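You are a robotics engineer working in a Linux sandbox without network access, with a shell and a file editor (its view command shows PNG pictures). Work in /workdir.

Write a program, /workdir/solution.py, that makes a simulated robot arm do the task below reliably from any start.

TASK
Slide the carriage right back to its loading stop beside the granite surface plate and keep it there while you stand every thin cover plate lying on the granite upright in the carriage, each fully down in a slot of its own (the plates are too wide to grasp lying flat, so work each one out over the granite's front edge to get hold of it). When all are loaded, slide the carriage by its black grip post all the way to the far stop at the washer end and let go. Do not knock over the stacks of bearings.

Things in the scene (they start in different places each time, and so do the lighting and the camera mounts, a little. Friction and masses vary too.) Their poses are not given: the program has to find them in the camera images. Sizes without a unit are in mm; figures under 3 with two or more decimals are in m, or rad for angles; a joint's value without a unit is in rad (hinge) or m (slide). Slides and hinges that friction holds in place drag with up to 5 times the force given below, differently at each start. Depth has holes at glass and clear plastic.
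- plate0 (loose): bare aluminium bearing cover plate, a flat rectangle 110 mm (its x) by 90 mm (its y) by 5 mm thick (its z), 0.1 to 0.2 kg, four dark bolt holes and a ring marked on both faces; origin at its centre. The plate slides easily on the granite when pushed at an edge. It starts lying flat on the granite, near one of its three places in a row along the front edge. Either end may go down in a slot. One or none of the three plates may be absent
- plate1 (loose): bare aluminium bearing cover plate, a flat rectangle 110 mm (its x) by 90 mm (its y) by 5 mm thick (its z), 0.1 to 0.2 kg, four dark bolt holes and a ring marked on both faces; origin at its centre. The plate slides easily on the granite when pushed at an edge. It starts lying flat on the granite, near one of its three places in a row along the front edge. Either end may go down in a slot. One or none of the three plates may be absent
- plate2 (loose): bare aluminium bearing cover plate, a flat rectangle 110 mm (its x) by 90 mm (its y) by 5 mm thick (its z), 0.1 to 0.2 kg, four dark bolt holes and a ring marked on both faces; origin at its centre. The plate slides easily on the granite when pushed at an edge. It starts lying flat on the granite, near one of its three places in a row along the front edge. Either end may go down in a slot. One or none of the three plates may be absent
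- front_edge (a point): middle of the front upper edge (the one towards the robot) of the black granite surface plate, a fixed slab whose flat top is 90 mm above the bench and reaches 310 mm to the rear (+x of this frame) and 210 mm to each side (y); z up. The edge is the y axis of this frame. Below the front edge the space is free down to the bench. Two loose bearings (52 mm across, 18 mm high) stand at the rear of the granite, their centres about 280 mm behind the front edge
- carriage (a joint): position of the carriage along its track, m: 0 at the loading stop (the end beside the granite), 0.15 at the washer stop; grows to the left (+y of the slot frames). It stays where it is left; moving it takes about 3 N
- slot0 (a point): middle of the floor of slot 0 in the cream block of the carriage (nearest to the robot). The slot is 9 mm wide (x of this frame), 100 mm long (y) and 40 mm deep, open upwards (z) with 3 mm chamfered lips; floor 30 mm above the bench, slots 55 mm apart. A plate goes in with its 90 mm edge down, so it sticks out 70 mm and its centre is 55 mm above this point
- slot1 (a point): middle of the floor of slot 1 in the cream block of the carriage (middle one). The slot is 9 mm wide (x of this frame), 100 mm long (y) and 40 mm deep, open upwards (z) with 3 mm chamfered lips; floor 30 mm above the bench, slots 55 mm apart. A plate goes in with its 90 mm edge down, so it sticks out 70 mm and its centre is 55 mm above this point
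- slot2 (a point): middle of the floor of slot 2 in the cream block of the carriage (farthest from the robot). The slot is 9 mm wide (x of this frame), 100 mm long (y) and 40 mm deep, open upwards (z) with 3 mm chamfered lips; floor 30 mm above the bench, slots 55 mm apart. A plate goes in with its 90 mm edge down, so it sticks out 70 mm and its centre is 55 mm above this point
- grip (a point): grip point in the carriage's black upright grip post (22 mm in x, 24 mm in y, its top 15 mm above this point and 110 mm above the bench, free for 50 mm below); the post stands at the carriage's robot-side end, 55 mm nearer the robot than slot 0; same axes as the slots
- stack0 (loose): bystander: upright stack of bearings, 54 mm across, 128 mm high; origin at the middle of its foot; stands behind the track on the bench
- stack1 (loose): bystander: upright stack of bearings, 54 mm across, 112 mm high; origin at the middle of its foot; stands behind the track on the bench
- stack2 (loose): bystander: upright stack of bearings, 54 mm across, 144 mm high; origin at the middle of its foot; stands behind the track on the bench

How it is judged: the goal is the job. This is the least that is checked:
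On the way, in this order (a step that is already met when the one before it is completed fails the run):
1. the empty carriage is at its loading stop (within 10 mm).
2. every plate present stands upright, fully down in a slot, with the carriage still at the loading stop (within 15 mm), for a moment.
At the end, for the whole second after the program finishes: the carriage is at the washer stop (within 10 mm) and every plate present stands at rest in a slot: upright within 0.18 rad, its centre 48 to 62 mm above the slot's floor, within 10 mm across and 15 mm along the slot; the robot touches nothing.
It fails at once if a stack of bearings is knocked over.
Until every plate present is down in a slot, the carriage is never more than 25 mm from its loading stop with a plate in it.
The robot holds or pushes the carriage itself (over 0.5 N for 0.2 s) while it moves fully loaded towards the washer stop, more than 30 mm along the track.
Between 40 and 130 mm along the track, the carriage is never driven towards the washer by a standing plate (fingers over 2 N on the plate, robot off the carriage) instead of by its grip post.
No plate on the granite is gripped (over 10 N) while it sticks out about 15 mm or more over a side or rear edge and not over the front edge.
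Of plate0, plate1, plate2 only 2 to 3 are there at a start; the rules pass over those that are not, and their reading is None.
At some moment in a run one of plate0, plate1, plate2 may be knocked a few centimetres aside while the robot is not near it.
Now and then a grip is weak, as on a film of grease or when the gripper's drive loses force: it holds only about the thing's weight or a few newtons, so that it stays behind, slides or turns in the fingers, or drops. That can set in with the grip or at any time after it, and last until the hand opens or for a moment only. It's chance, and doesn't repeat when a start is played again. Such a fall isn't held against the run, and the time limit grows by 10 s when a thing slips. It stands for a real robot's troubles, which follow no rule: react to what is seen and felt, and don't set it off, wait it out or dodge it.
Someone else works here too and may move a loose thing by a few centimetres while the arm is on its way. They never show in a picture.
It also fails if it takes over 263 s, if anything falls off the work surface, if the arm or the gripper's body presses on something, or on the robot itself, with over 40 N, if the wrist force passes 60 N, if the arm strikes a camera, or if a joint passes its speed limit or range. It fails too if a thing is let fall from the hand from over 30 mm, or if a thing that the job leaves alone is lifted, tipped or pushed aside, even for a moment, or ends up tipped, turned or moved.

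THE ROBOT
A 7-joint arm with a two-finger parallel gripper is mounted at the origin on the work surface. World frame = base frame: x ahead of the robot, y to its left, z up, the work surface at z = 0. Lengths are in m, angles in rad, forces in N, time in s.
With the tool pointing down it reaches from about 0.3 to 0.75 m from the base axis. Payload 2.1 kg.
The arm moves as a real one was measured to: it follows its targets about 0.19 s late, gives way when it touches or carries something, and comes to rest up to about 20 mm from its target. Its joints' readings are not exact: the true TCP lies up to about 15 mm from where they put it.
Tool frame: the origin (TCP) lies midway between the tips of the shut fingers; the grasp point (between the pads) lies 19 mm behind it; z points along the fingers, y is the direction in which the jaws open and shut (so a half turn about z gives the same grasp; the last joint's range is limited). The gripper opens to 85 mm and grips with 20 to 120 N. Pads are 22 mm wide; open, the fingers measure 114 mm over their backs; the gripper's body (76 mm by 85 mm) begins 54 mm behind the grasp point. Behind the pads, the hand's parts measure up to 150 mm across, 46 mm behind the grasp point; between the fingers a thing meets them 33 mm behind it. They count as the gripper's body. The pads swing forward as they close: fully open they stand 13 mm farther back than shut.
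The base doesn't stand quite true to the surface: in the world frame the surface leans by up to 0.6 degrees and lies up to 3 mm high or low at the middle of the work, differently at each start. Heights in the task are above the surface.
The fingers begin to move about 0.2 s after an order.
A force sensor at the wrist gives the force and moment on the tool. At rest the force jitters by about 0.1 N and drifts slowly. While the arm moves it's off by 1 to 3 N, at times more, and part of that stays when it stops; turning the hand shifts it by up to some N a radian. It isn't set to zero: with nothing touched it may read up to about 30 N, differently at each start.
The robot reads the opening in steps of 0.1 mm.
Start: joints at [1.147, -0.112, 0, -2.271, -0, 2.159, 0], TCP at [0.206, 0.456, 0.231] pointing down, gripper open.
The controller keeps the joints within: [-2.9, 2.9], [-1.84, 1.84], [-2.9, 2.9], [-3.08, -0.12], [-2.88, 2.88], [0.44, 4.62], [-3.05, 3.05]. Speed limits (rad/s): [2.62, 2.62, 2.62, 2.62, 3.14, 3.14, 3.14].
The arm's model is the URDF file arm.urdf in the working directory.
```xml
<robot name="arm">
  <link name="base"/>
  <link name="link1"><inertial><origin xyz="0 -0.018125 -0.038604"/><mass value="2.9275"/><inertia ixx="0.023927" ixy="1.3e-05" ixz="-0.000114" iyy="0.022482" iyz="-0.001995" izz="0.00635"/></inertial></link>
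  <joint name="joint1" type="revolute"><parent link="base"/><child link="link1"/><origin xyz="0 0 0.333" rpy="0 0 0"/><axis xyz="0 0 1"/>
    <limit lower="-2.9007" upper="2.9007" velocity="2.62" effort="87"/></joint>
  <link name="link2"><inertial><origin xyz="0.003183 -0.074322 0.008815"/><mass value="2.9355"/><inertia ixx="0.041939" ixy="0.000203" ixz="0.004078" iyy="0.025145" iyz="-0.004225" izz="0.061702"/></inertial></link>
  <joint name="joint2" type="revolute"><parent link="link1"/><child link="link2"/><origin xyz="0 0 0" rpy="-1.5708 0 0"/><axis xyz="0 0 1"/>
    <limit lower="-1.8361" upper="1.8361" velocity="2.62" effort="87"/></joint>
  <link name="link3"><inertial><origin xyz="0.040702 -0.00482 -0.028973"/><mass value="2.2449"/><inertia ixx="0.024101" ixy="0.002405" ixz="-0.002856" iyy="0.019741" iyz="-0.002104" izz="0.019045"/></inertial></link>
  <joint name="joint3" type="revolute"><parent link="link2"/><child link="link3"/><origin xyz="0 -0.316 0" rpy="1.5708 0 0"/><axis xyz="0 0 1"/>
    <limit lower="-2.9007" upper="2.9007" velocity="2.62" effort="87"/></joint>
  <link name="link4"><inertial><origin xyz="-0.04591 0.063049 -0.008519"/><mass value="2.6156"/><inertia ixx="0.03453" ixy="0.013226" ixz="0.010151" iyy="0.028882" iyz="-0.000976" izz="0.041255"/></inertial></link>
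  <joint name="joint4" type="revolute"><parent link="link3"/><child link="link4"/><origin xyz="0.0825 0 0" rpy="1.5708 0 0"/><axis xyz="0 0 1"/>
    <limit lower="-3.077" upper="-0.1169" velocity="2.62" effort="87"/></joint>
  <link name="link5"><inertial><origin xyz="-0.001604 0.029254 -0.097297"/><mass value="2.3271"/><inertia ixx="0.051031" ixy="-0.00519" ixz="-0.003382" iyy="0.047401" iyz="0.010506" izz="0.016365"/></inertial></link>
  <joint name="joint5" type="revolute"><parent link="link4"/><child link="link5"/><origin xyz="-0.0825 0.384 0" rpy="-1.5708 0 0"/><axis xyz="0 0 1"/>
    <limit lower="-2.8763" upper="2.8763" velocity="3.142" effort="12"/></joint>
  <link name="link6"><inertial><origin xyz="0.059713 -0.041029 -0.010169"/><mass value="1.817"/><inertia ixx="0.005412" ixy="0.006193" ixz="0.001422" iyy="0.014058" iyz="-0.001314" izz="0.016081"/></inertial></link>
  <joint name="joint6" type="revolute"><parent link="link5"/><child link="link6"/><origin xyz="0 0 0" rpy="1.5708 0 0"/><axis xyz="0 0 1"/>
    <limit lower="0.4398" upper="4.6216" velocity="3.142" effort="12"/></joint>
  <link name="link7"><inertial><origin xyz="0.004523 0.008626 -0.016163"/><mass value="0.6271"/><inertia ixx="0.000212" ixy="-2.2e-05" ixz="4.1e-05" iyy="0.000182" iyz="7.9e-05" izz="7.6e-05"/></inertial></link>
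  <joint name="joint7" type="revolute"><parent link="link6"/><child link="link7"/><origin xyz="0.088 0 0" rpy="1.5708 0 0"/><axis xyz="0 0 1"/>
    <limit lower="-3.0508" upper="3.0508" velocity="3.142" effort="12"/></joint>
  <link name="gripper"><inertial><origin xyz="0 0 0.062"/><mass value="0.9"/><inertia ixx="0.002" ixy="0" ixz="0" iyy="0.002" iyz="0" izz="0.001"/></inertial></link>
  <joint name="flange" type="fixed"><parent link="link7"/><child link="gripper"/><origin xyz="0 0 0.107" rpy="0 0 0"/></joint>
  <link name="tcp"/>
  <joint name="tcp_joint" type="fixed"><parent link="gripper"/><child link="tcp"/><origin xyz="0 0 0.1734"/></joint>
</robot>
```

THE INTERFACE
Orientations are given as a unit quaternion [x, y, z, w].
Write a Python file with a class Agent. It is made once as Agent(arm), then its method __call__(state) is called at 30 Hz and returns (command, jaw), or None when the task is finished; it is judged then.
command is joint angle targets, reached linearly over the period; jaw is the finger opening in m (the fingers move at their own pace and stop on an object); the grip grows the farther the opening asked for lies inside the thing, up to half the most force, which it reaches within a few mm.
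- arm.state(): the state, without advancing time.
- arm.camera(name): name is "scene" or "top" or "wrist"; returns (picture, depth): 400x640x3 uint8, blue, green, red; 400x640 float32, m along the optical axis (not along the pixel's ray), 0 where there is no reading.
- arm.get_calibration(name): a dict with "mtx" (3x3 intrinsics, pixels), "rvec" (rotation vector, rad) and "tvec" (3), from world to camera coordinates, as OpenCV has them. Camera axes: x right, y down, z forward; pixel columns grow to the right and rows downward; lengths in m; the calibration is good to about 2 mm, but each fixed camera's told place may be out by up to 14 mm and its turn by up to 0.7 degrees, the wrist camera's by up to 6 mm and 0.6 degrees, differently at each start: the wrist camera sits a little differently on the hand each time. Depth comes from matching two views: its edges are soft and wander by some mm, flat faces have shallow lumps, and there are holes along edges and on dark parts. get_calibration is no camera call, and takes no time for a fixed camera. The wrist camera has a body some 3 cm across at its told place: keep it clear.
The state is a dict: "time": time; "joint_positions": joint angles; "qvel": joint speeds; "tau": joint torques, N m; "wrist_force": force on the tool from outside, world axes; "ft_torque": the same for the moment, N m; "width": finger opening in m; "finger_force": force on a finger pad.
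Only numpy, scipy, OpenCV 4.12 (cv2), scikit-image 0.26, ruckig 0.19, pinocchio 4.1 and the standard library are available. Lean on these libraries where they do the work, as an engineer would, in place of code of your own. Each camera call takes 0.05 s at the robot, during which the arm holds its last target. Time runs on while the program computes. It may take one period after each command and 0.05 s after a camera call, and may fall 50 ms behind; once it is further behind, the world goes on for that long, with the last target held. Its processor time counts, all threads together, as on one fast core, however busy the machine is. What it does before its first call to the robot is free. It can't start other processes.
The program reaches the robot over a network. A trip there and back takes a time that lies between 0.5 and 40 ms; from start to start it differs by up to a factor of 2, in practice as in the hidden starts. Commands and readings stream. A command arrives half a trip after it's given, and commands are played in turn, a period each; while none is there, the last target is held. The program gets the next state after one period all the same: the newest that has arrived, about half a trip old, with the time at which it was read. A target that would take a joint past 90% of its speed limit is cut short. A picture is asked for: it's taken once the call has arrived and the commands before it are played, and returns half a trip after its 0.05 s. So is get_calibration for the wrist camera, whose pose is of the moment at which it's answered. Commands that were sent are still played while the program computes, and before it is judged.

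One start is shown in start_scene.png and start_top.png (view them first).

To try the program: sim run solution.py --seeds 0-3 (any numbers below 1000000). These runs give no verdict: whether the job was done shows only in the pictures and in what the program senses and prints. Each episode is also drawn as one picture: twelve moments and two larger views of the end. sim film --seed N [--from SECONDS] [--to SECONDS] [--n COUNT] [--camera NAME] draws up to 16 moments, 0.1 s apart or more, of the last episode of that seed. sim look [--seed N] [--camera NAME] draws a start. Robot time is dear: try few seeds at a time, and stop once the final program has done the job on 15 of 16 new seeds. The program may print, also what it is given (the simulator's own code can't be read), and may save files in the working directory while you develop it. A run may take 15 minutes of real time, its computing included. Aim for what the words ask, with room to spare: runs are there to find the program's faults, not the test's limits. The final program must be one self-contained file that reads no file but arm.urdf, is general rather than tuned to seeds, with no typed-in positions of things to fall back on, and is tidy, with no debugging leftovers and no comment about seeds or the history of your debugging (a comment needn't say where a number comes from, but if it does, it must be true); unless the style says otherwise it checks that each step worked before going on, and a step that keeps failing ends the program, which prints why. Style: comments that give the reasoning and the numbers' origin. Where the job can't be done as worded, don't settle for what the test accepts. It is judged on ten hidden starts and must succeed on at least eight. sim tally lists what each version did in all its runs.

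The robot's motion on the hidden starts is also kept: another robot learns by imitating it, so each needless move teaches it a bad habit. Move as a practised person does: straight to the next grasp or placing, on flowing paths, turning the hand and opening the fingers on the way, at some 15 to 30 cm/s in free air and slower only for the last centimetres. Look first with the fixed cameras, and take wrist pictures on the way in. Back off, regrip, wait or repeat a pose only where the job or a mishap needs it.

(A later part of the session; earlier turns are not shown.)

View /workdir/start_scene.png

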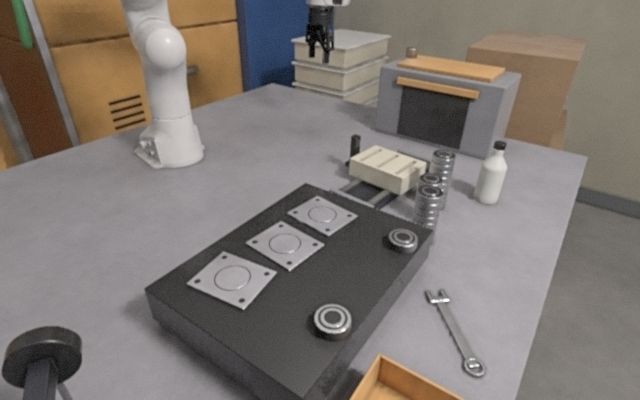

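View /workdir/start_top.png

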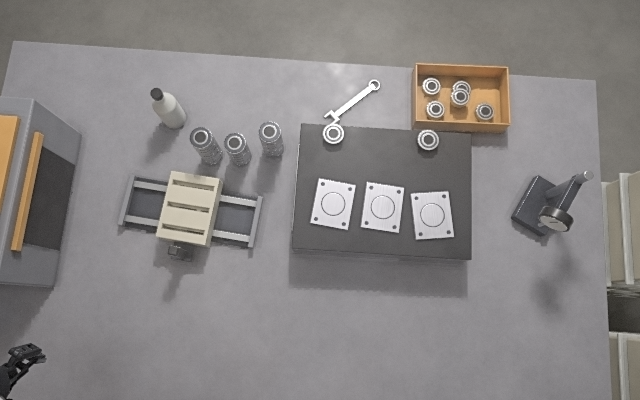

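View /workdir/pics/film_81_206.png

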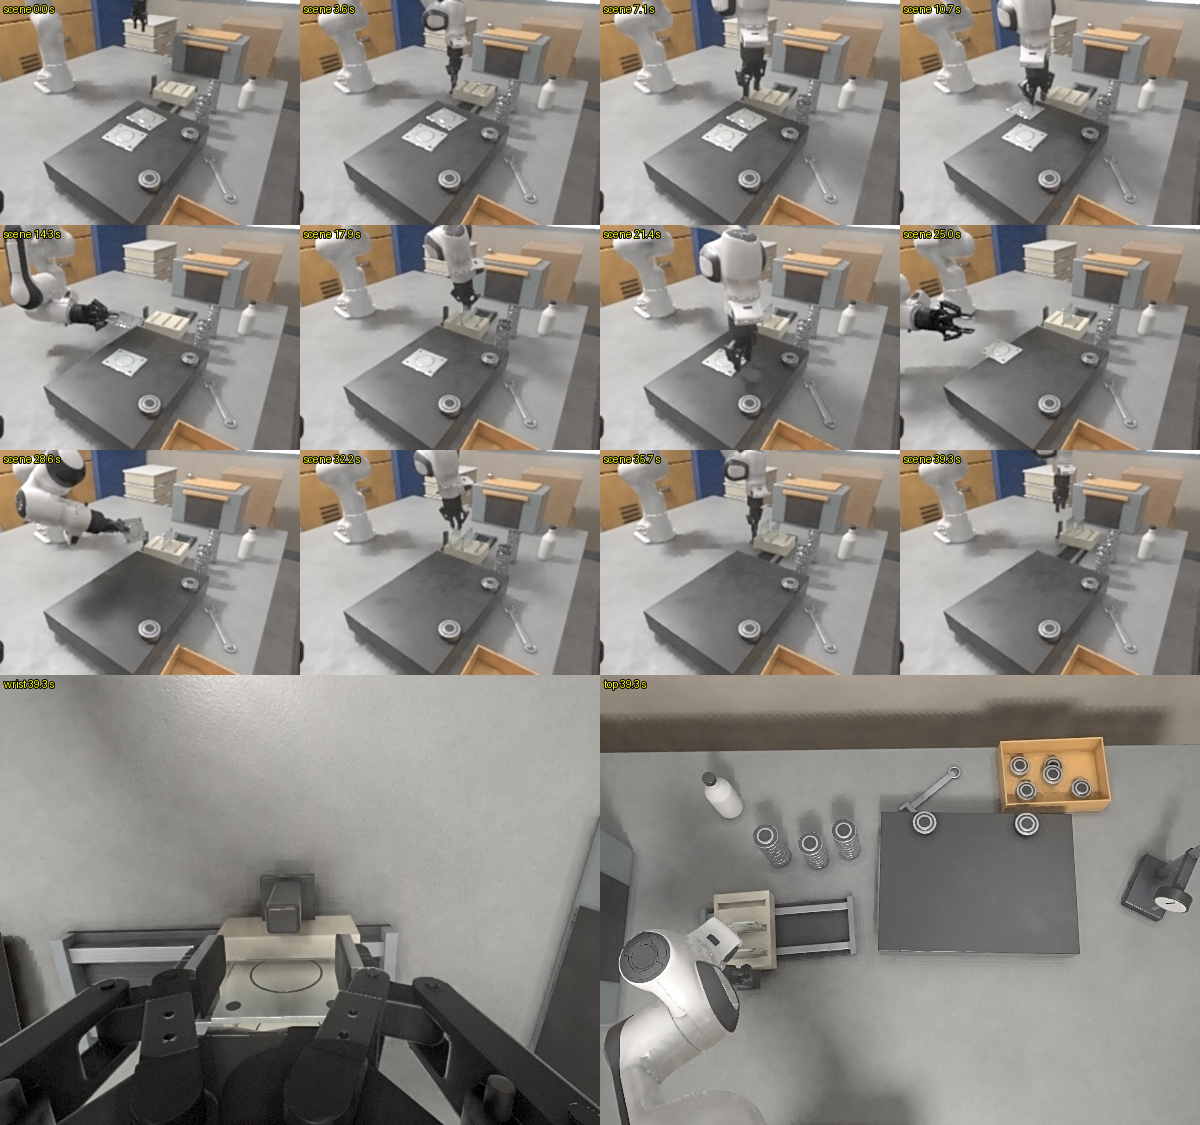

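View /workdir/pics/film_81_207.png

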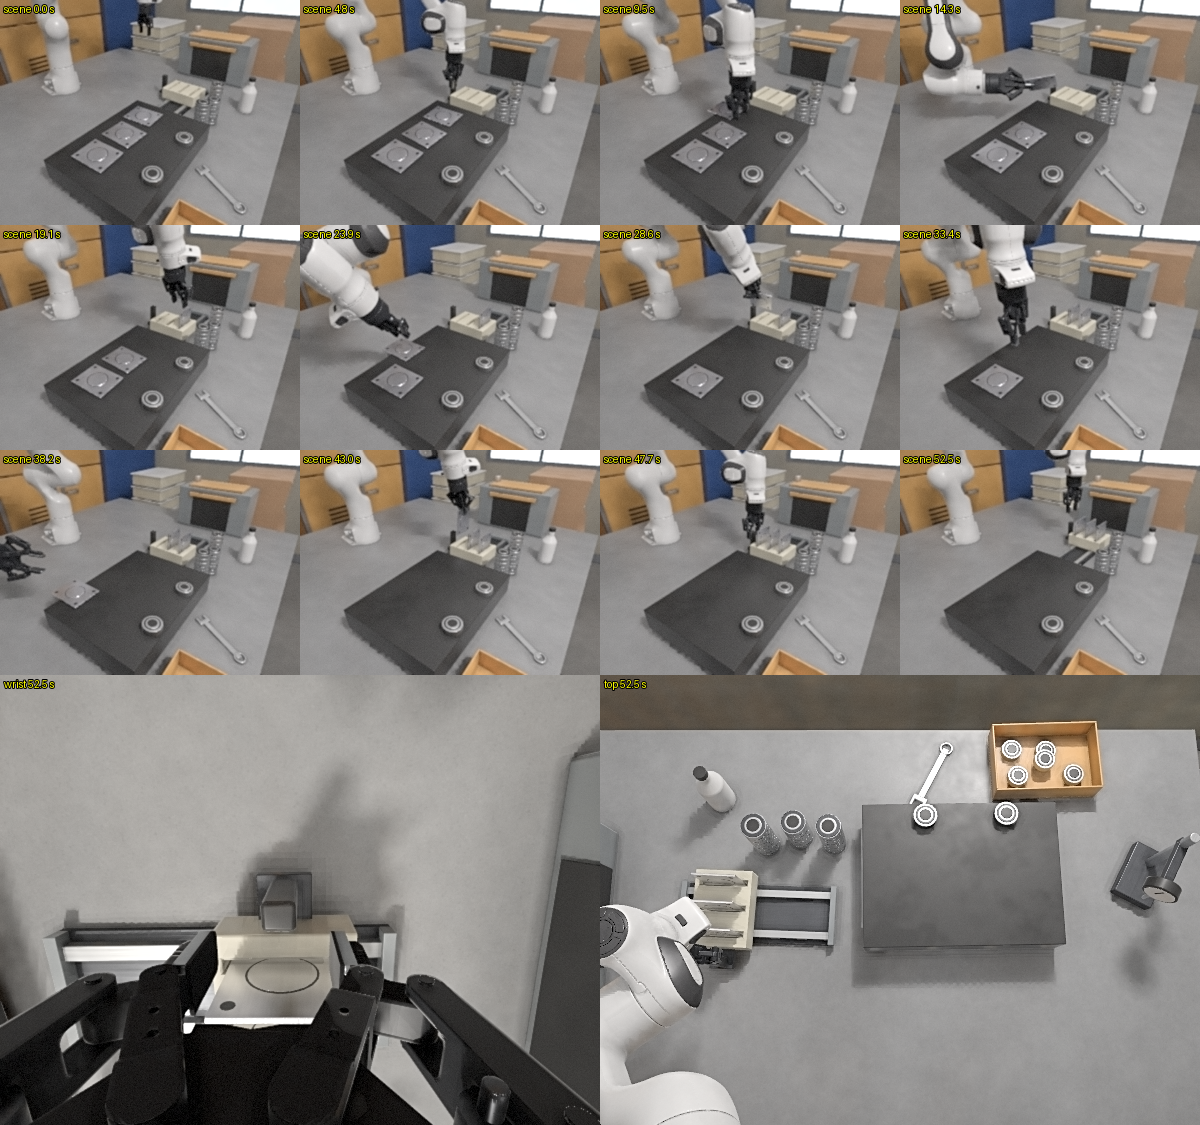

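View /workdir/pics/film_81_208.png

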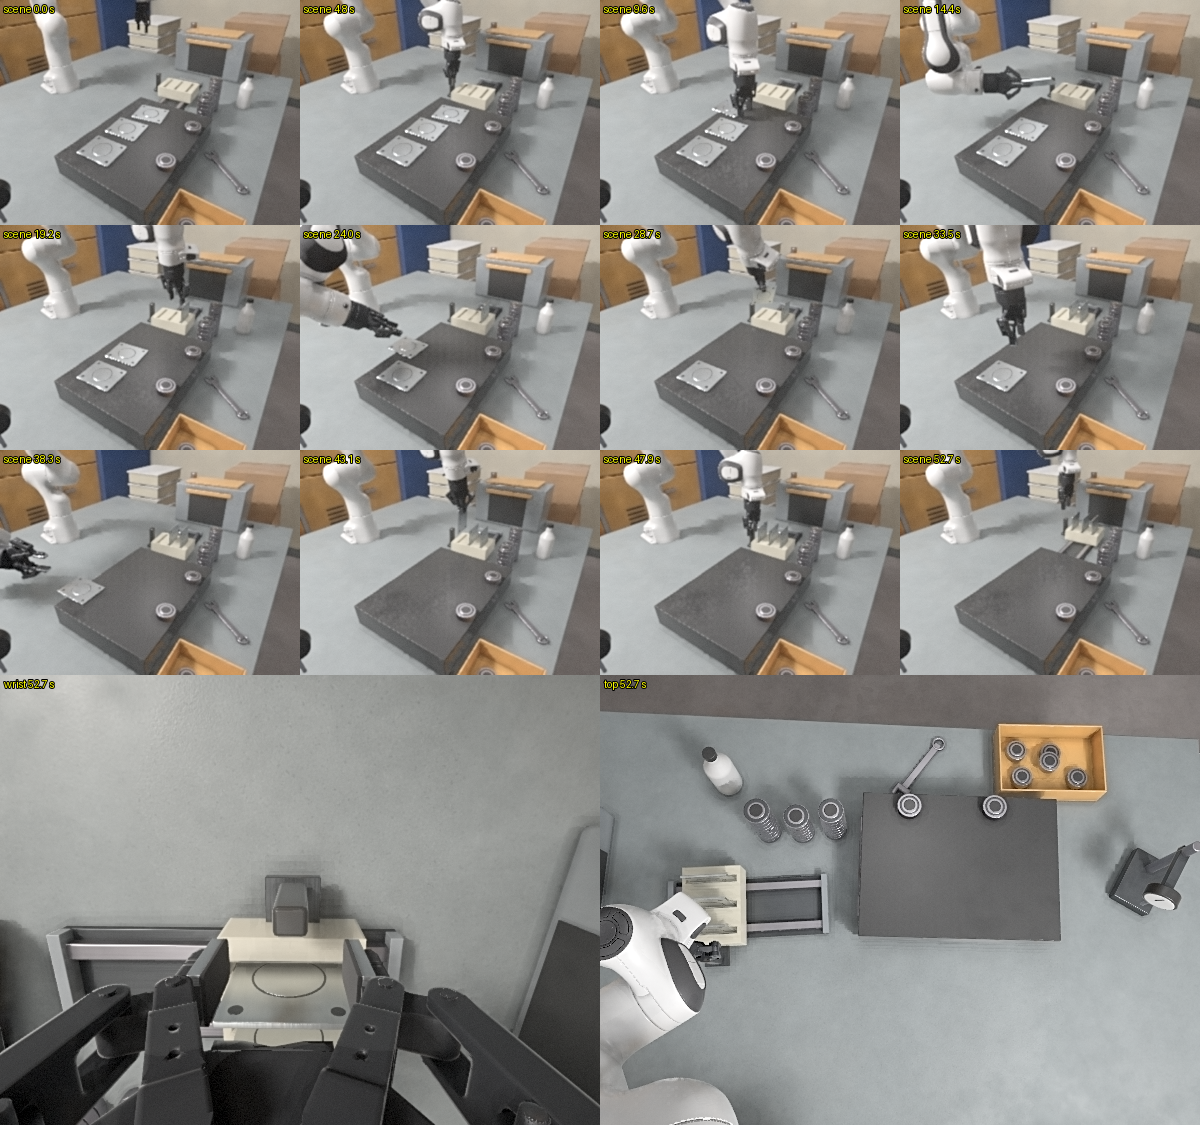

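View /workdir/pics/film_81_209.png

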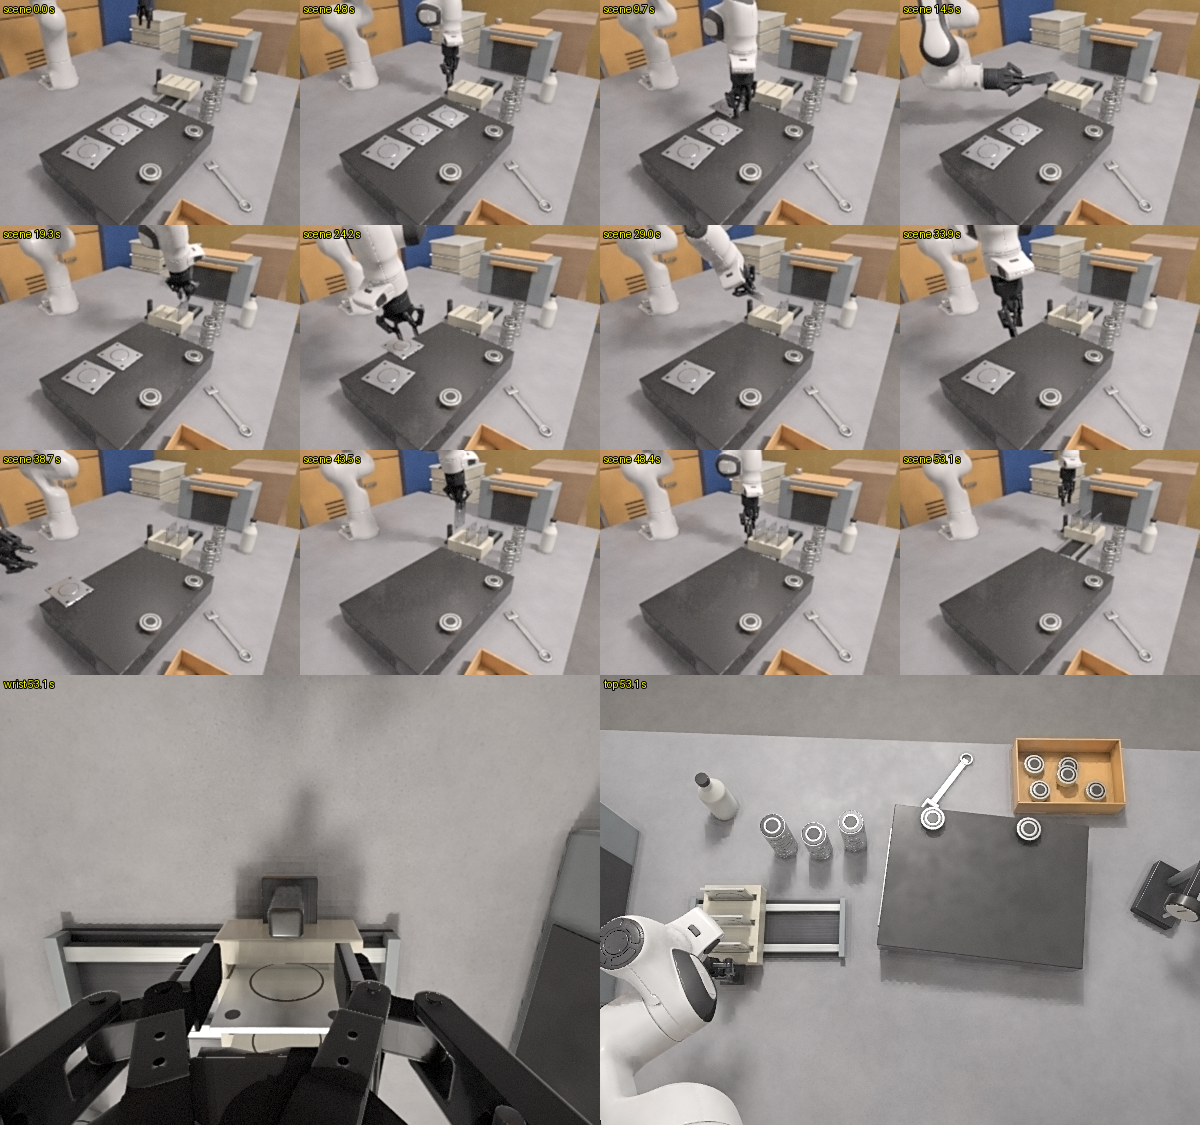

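```bash
cd /workdir && sim run solution.py --seeds 210-215
```

```text
seed 210: ran (53.26 s, 0.37 s of it while the program computed)
  peaks (forces smoothed over 0.04 s; joint_speed as a share of its limit): {'wrist_N': 15.78, 'joint_speed': 0.69}; upsets: ['plate1 knocked at 39.6 s']
  printed:
    51.9 s: done: 3 plates stand in the carriage at the washer stop
seed 211: ran (52.6 s, 0.36 s of it while the program computed)
  peaks (forces smoothed over 0.04 s; joint_speed as a share of its limit): {'wrist_N': 15.02, 'joint_speed': 0.69}; upsets: ['plate2 knocked at 27.5 s']
  printed:
    51.3 s: done: 3 plates stand in the carriage at the washer stop
seed 212: ran (39.34 s, 0.22 s of it while the program computed)
  peaks (forces smoothed over 0.04 s; joint_speed as a share of its limit): {'wrist_N': 20.61, 'joint_speed': 0.7}
  printed:
    38.0 s: done: 2 plates stand in the carriage at the washer stop
seed 213: ran (39.83 s, 0.32 s of it while the program computed)
  peaks (forces smoothed over 0.04 s; joint_speed as a share of its limit): {'wrist_N': 14.46, 'joint_speed': 0.69}
  printed:
    38.5 s: done: 2 plates stand in the carriage at the washer stop
seed 214: ran (39.5 s, 0.27 s of it while the program computed)
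  peaks (forces smoothed over 0.04 s; joint_speed as a share of its limit): {'wrist_N': 13.59, 'joint_speed': 0.69}; upsets: ['plate2 knocked at 20.5 s']
  printed:
    38.2 s: done: 2 plates stand in the carriage at the washer stop
seed 215: ran (40.41 s, 0.27 s of it while the program computed)
  peaks (forces smoothed over 0.04 s; joint_speed as a share of its limit): {'wrist_N': 23.93, 'joint_speed': 0.7}
  printed:
    39.1 s: done: 2 plates stand in the carriage at the washer stop
seed 210 drawn, picture: /workdir/pics/film_87_210.png
seed 211 drawn, picture: /workdir/pics/film_87_211.png
seed 212 drawn, picture: /workdir/pics/film_87_212.png
seed 213 drawn, picture: /workdir/pics/film_87_213.png
seed 214 drawn, picture: /workdir/pics/film_87_214.png
seed 215 drawn, picture: /workdir/pics/film_87_215.png
6 run
```

View /workdir/pics/film_87_210.png

View /workdir/pics/film_87_211.png

View /workdir/pics/film_87_212.png

View /workdir/pics/film_87_213.png

View /workdir/pics/film_87_214.png

View /workdir/pics/film_87_215.png

```bash
cd /workdir && sim tally; md5sum solution.py; grep -n -i "seed\|debug\|open(" solution.py
```

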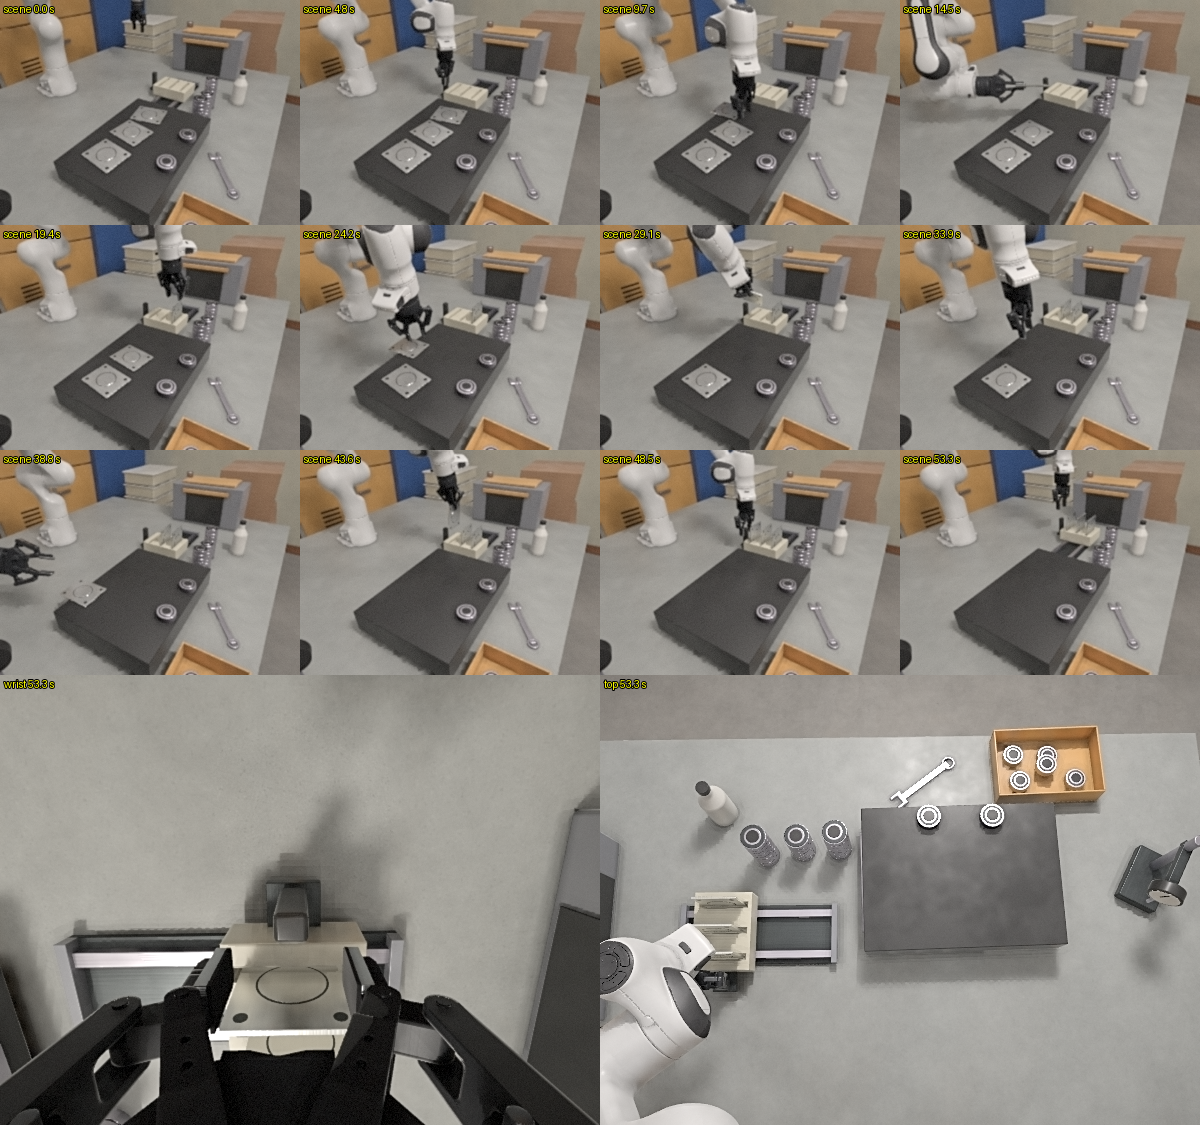

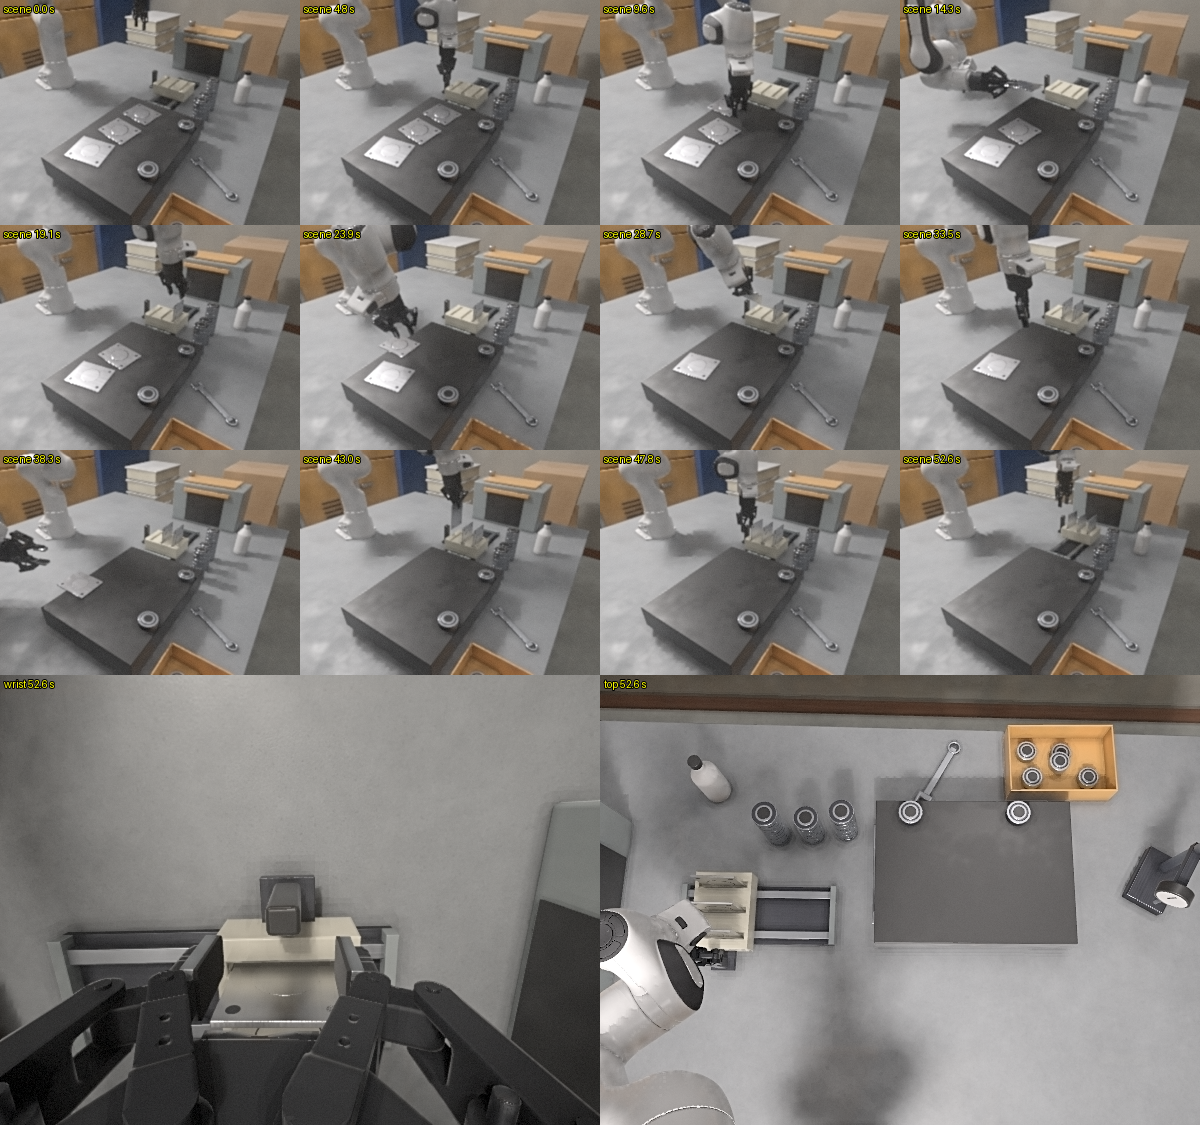

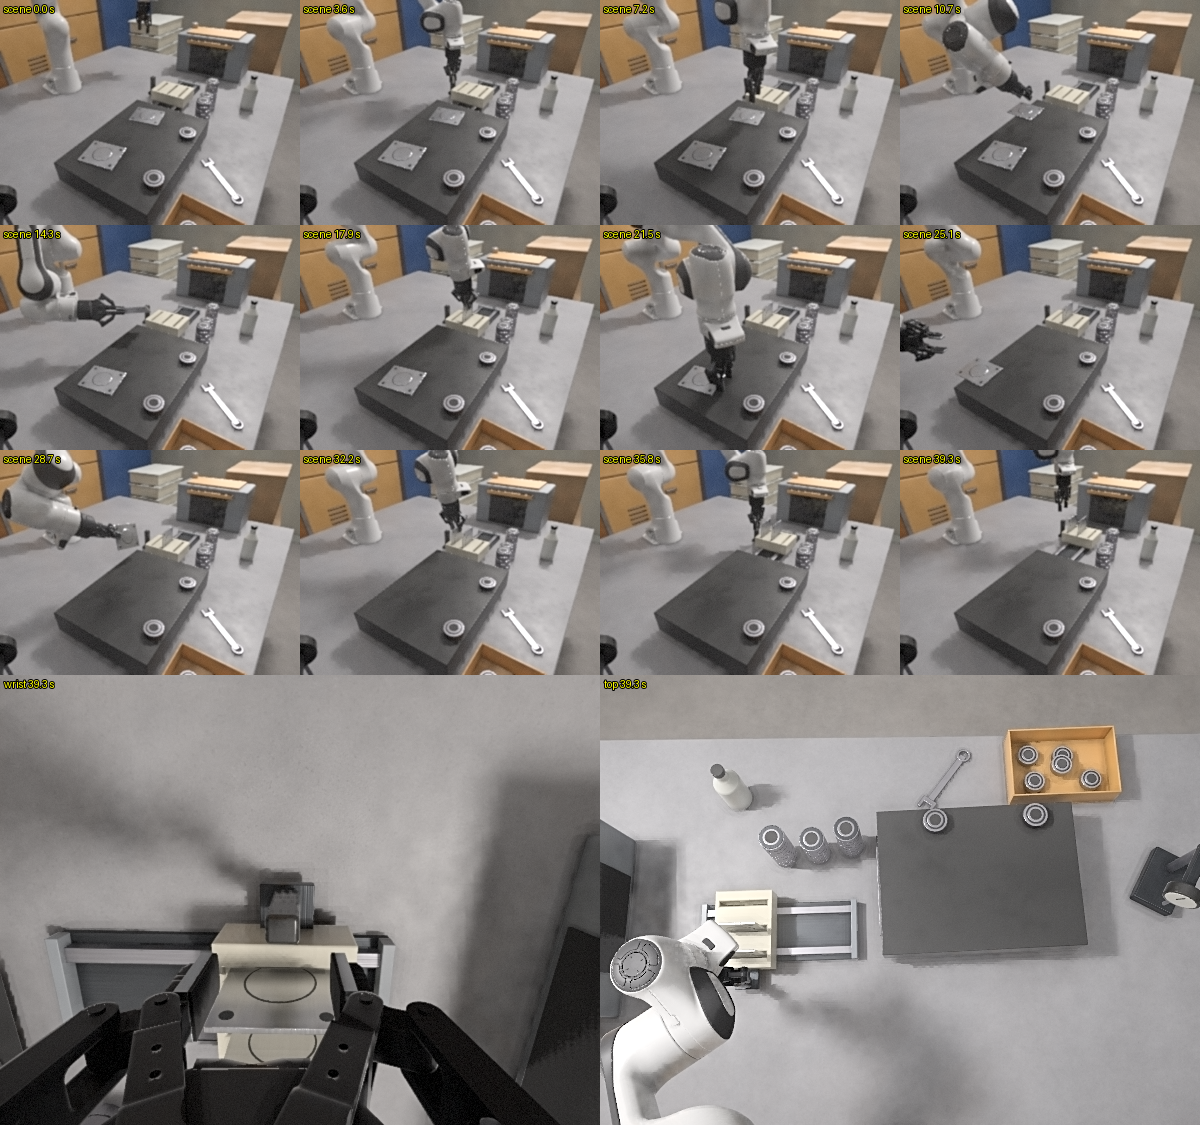

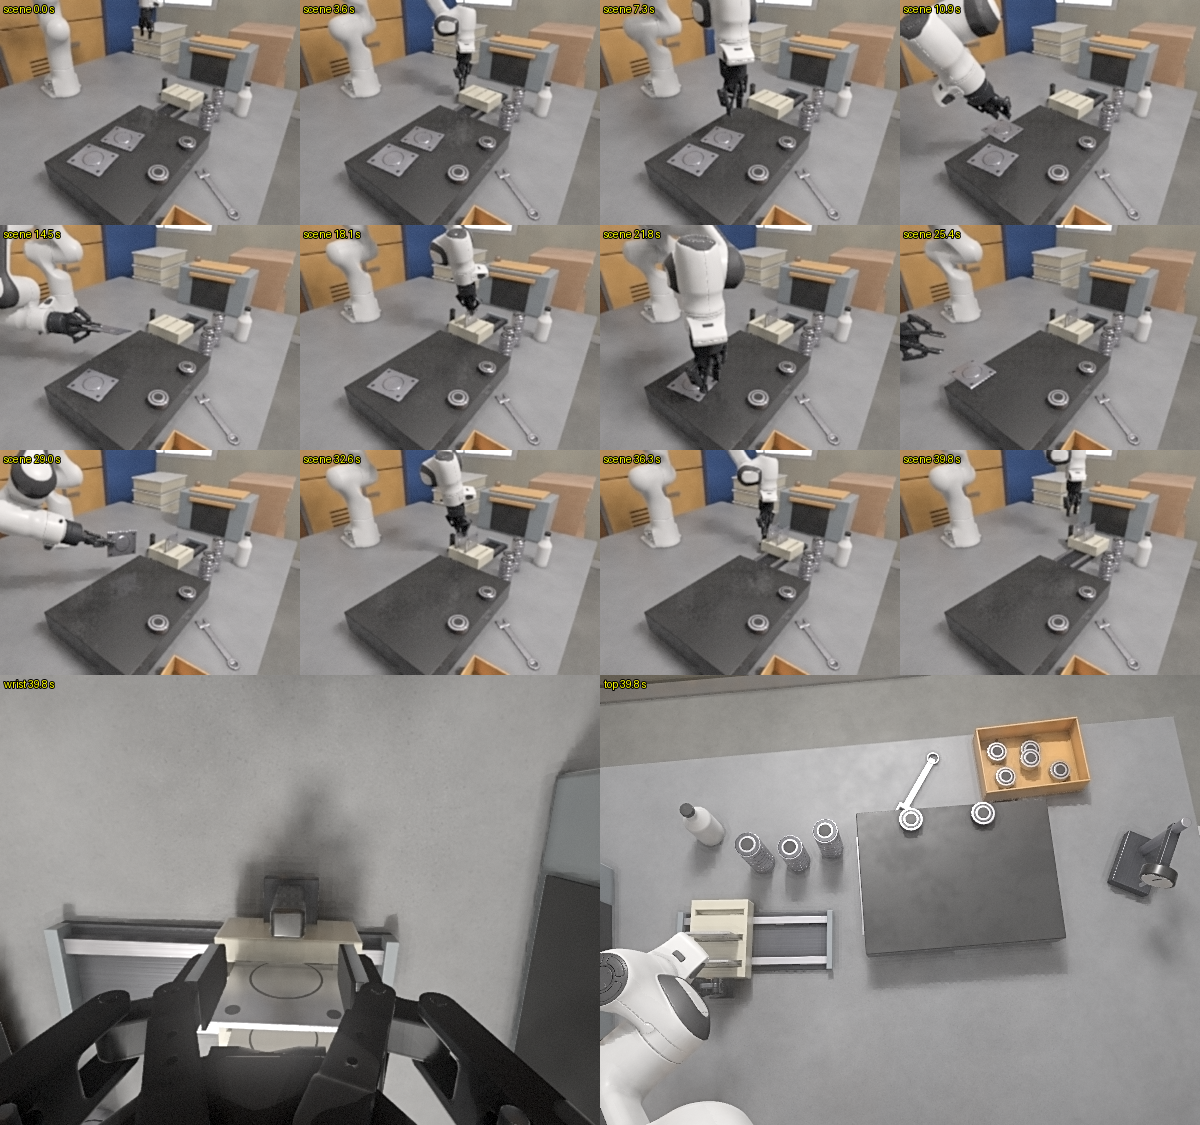

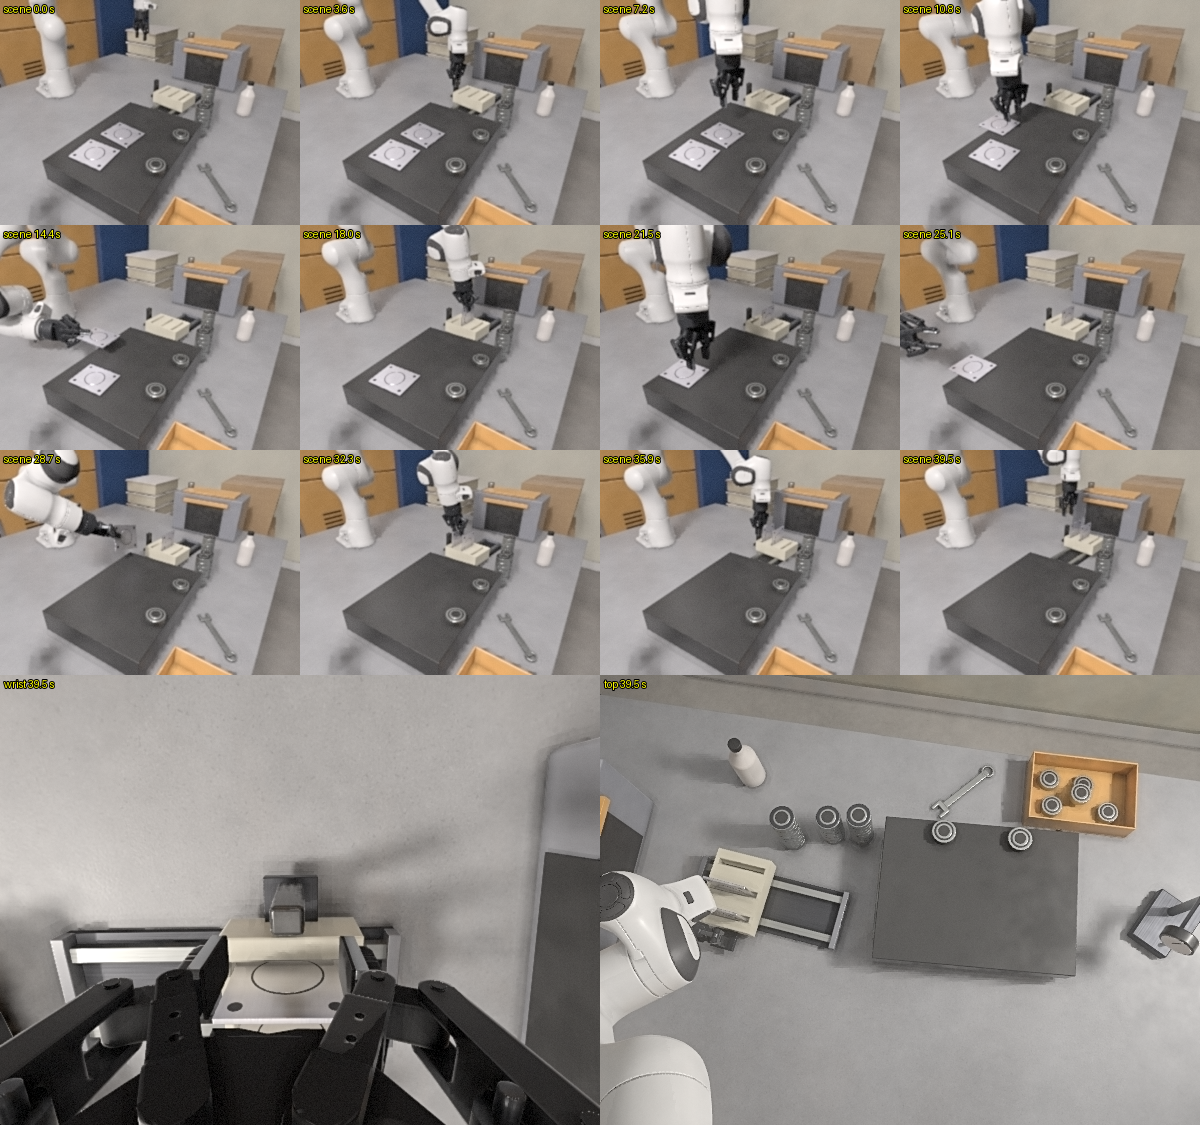

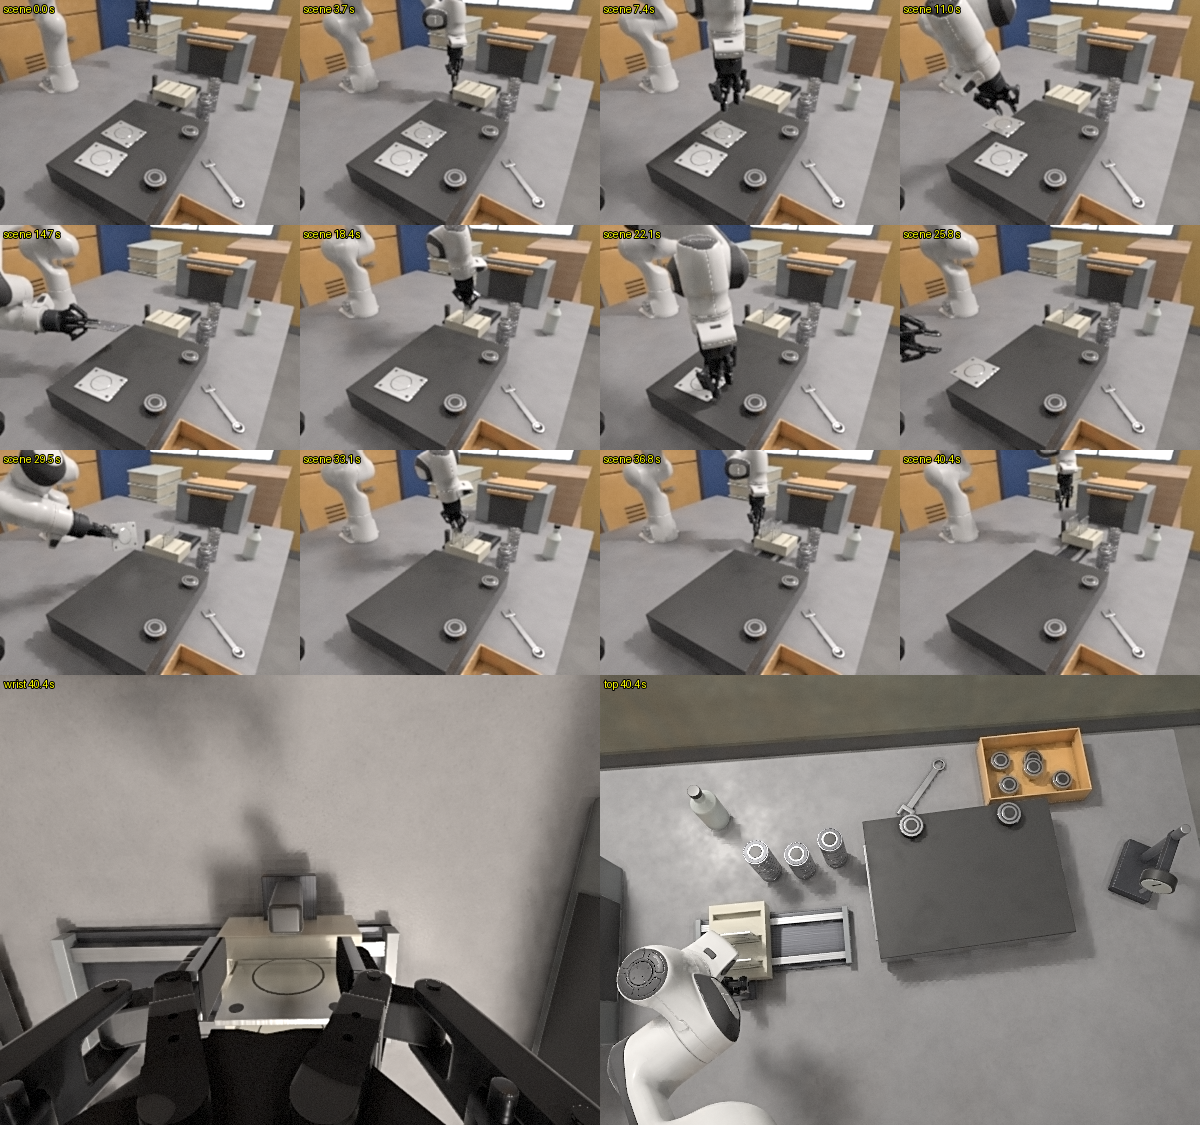

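```text
version 1, dev/cap.py: 6 runs, on seeds 0-5; peak wrist force 0 N, highest fall 0 mm, largest shift of a thing to be left alone 0 mm
version 2, dev/ex.py: 2 runs, on seeds 1-2; peak wrist force 1 N, highest fall 0 mm, largest shift of a thing to be left alone 0 mm
version 3, dev/w.py: 1 runs, on seeds 2; peak wrist force 15 N, highest fall 6 mm, largest shift of a thing to be left alone 0 mm
version 4, dev/e2.py: 1 runs, on seeds 3; peak wrist force 12 N, highest fall 0 mm, largest shift of a thing to be left alone 0 mm
version 5, dev/w.py: 11 runs, on seeds 3-12; peak wrist force 24 N, highest fall 0 mm, largest shift of a thing to be left alone 0 mm
version 6, dev/w.py: 16 runs, on seeds 11-25; peak wrist force 24 N, highest fall 0 mm, largest shift of a thing to be left alone 0 mm
version 7, dev/cap.py: 30 runs, on seeds 100-129; peak wrist force 0 N, highest fall 0 mm, largest shift of a thing to be left alone 0 mm
version 8, dev/e3.py: 2 runs, on seeds 15,22; peak wrist force 24 N, highest fall 8 mm, largest shift of a thing to be left alone 0 mm
version 9, dev/e3.py: 2 runs, on seeds 15,22; peak wrist force 24 N, highest fall 27 mm, largest shift of a thing to be left alone 0 mm
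version 10, solution.py as it stands: 16 runs, on seeds 200-215; peak wrist force 24 N, highest fall 0 mm, largest shift of a thing to be left alone 0 mm
763fd467f566e9eee73bb60ae54fc1a0  solution.py
879:    def open(self, opening):
936:                yield from self.open(POST_OPENING)
1035:            yield from self.open(GRASP_OPENING)
1115:        yield from self.open(RELEASE_OPENING)
```

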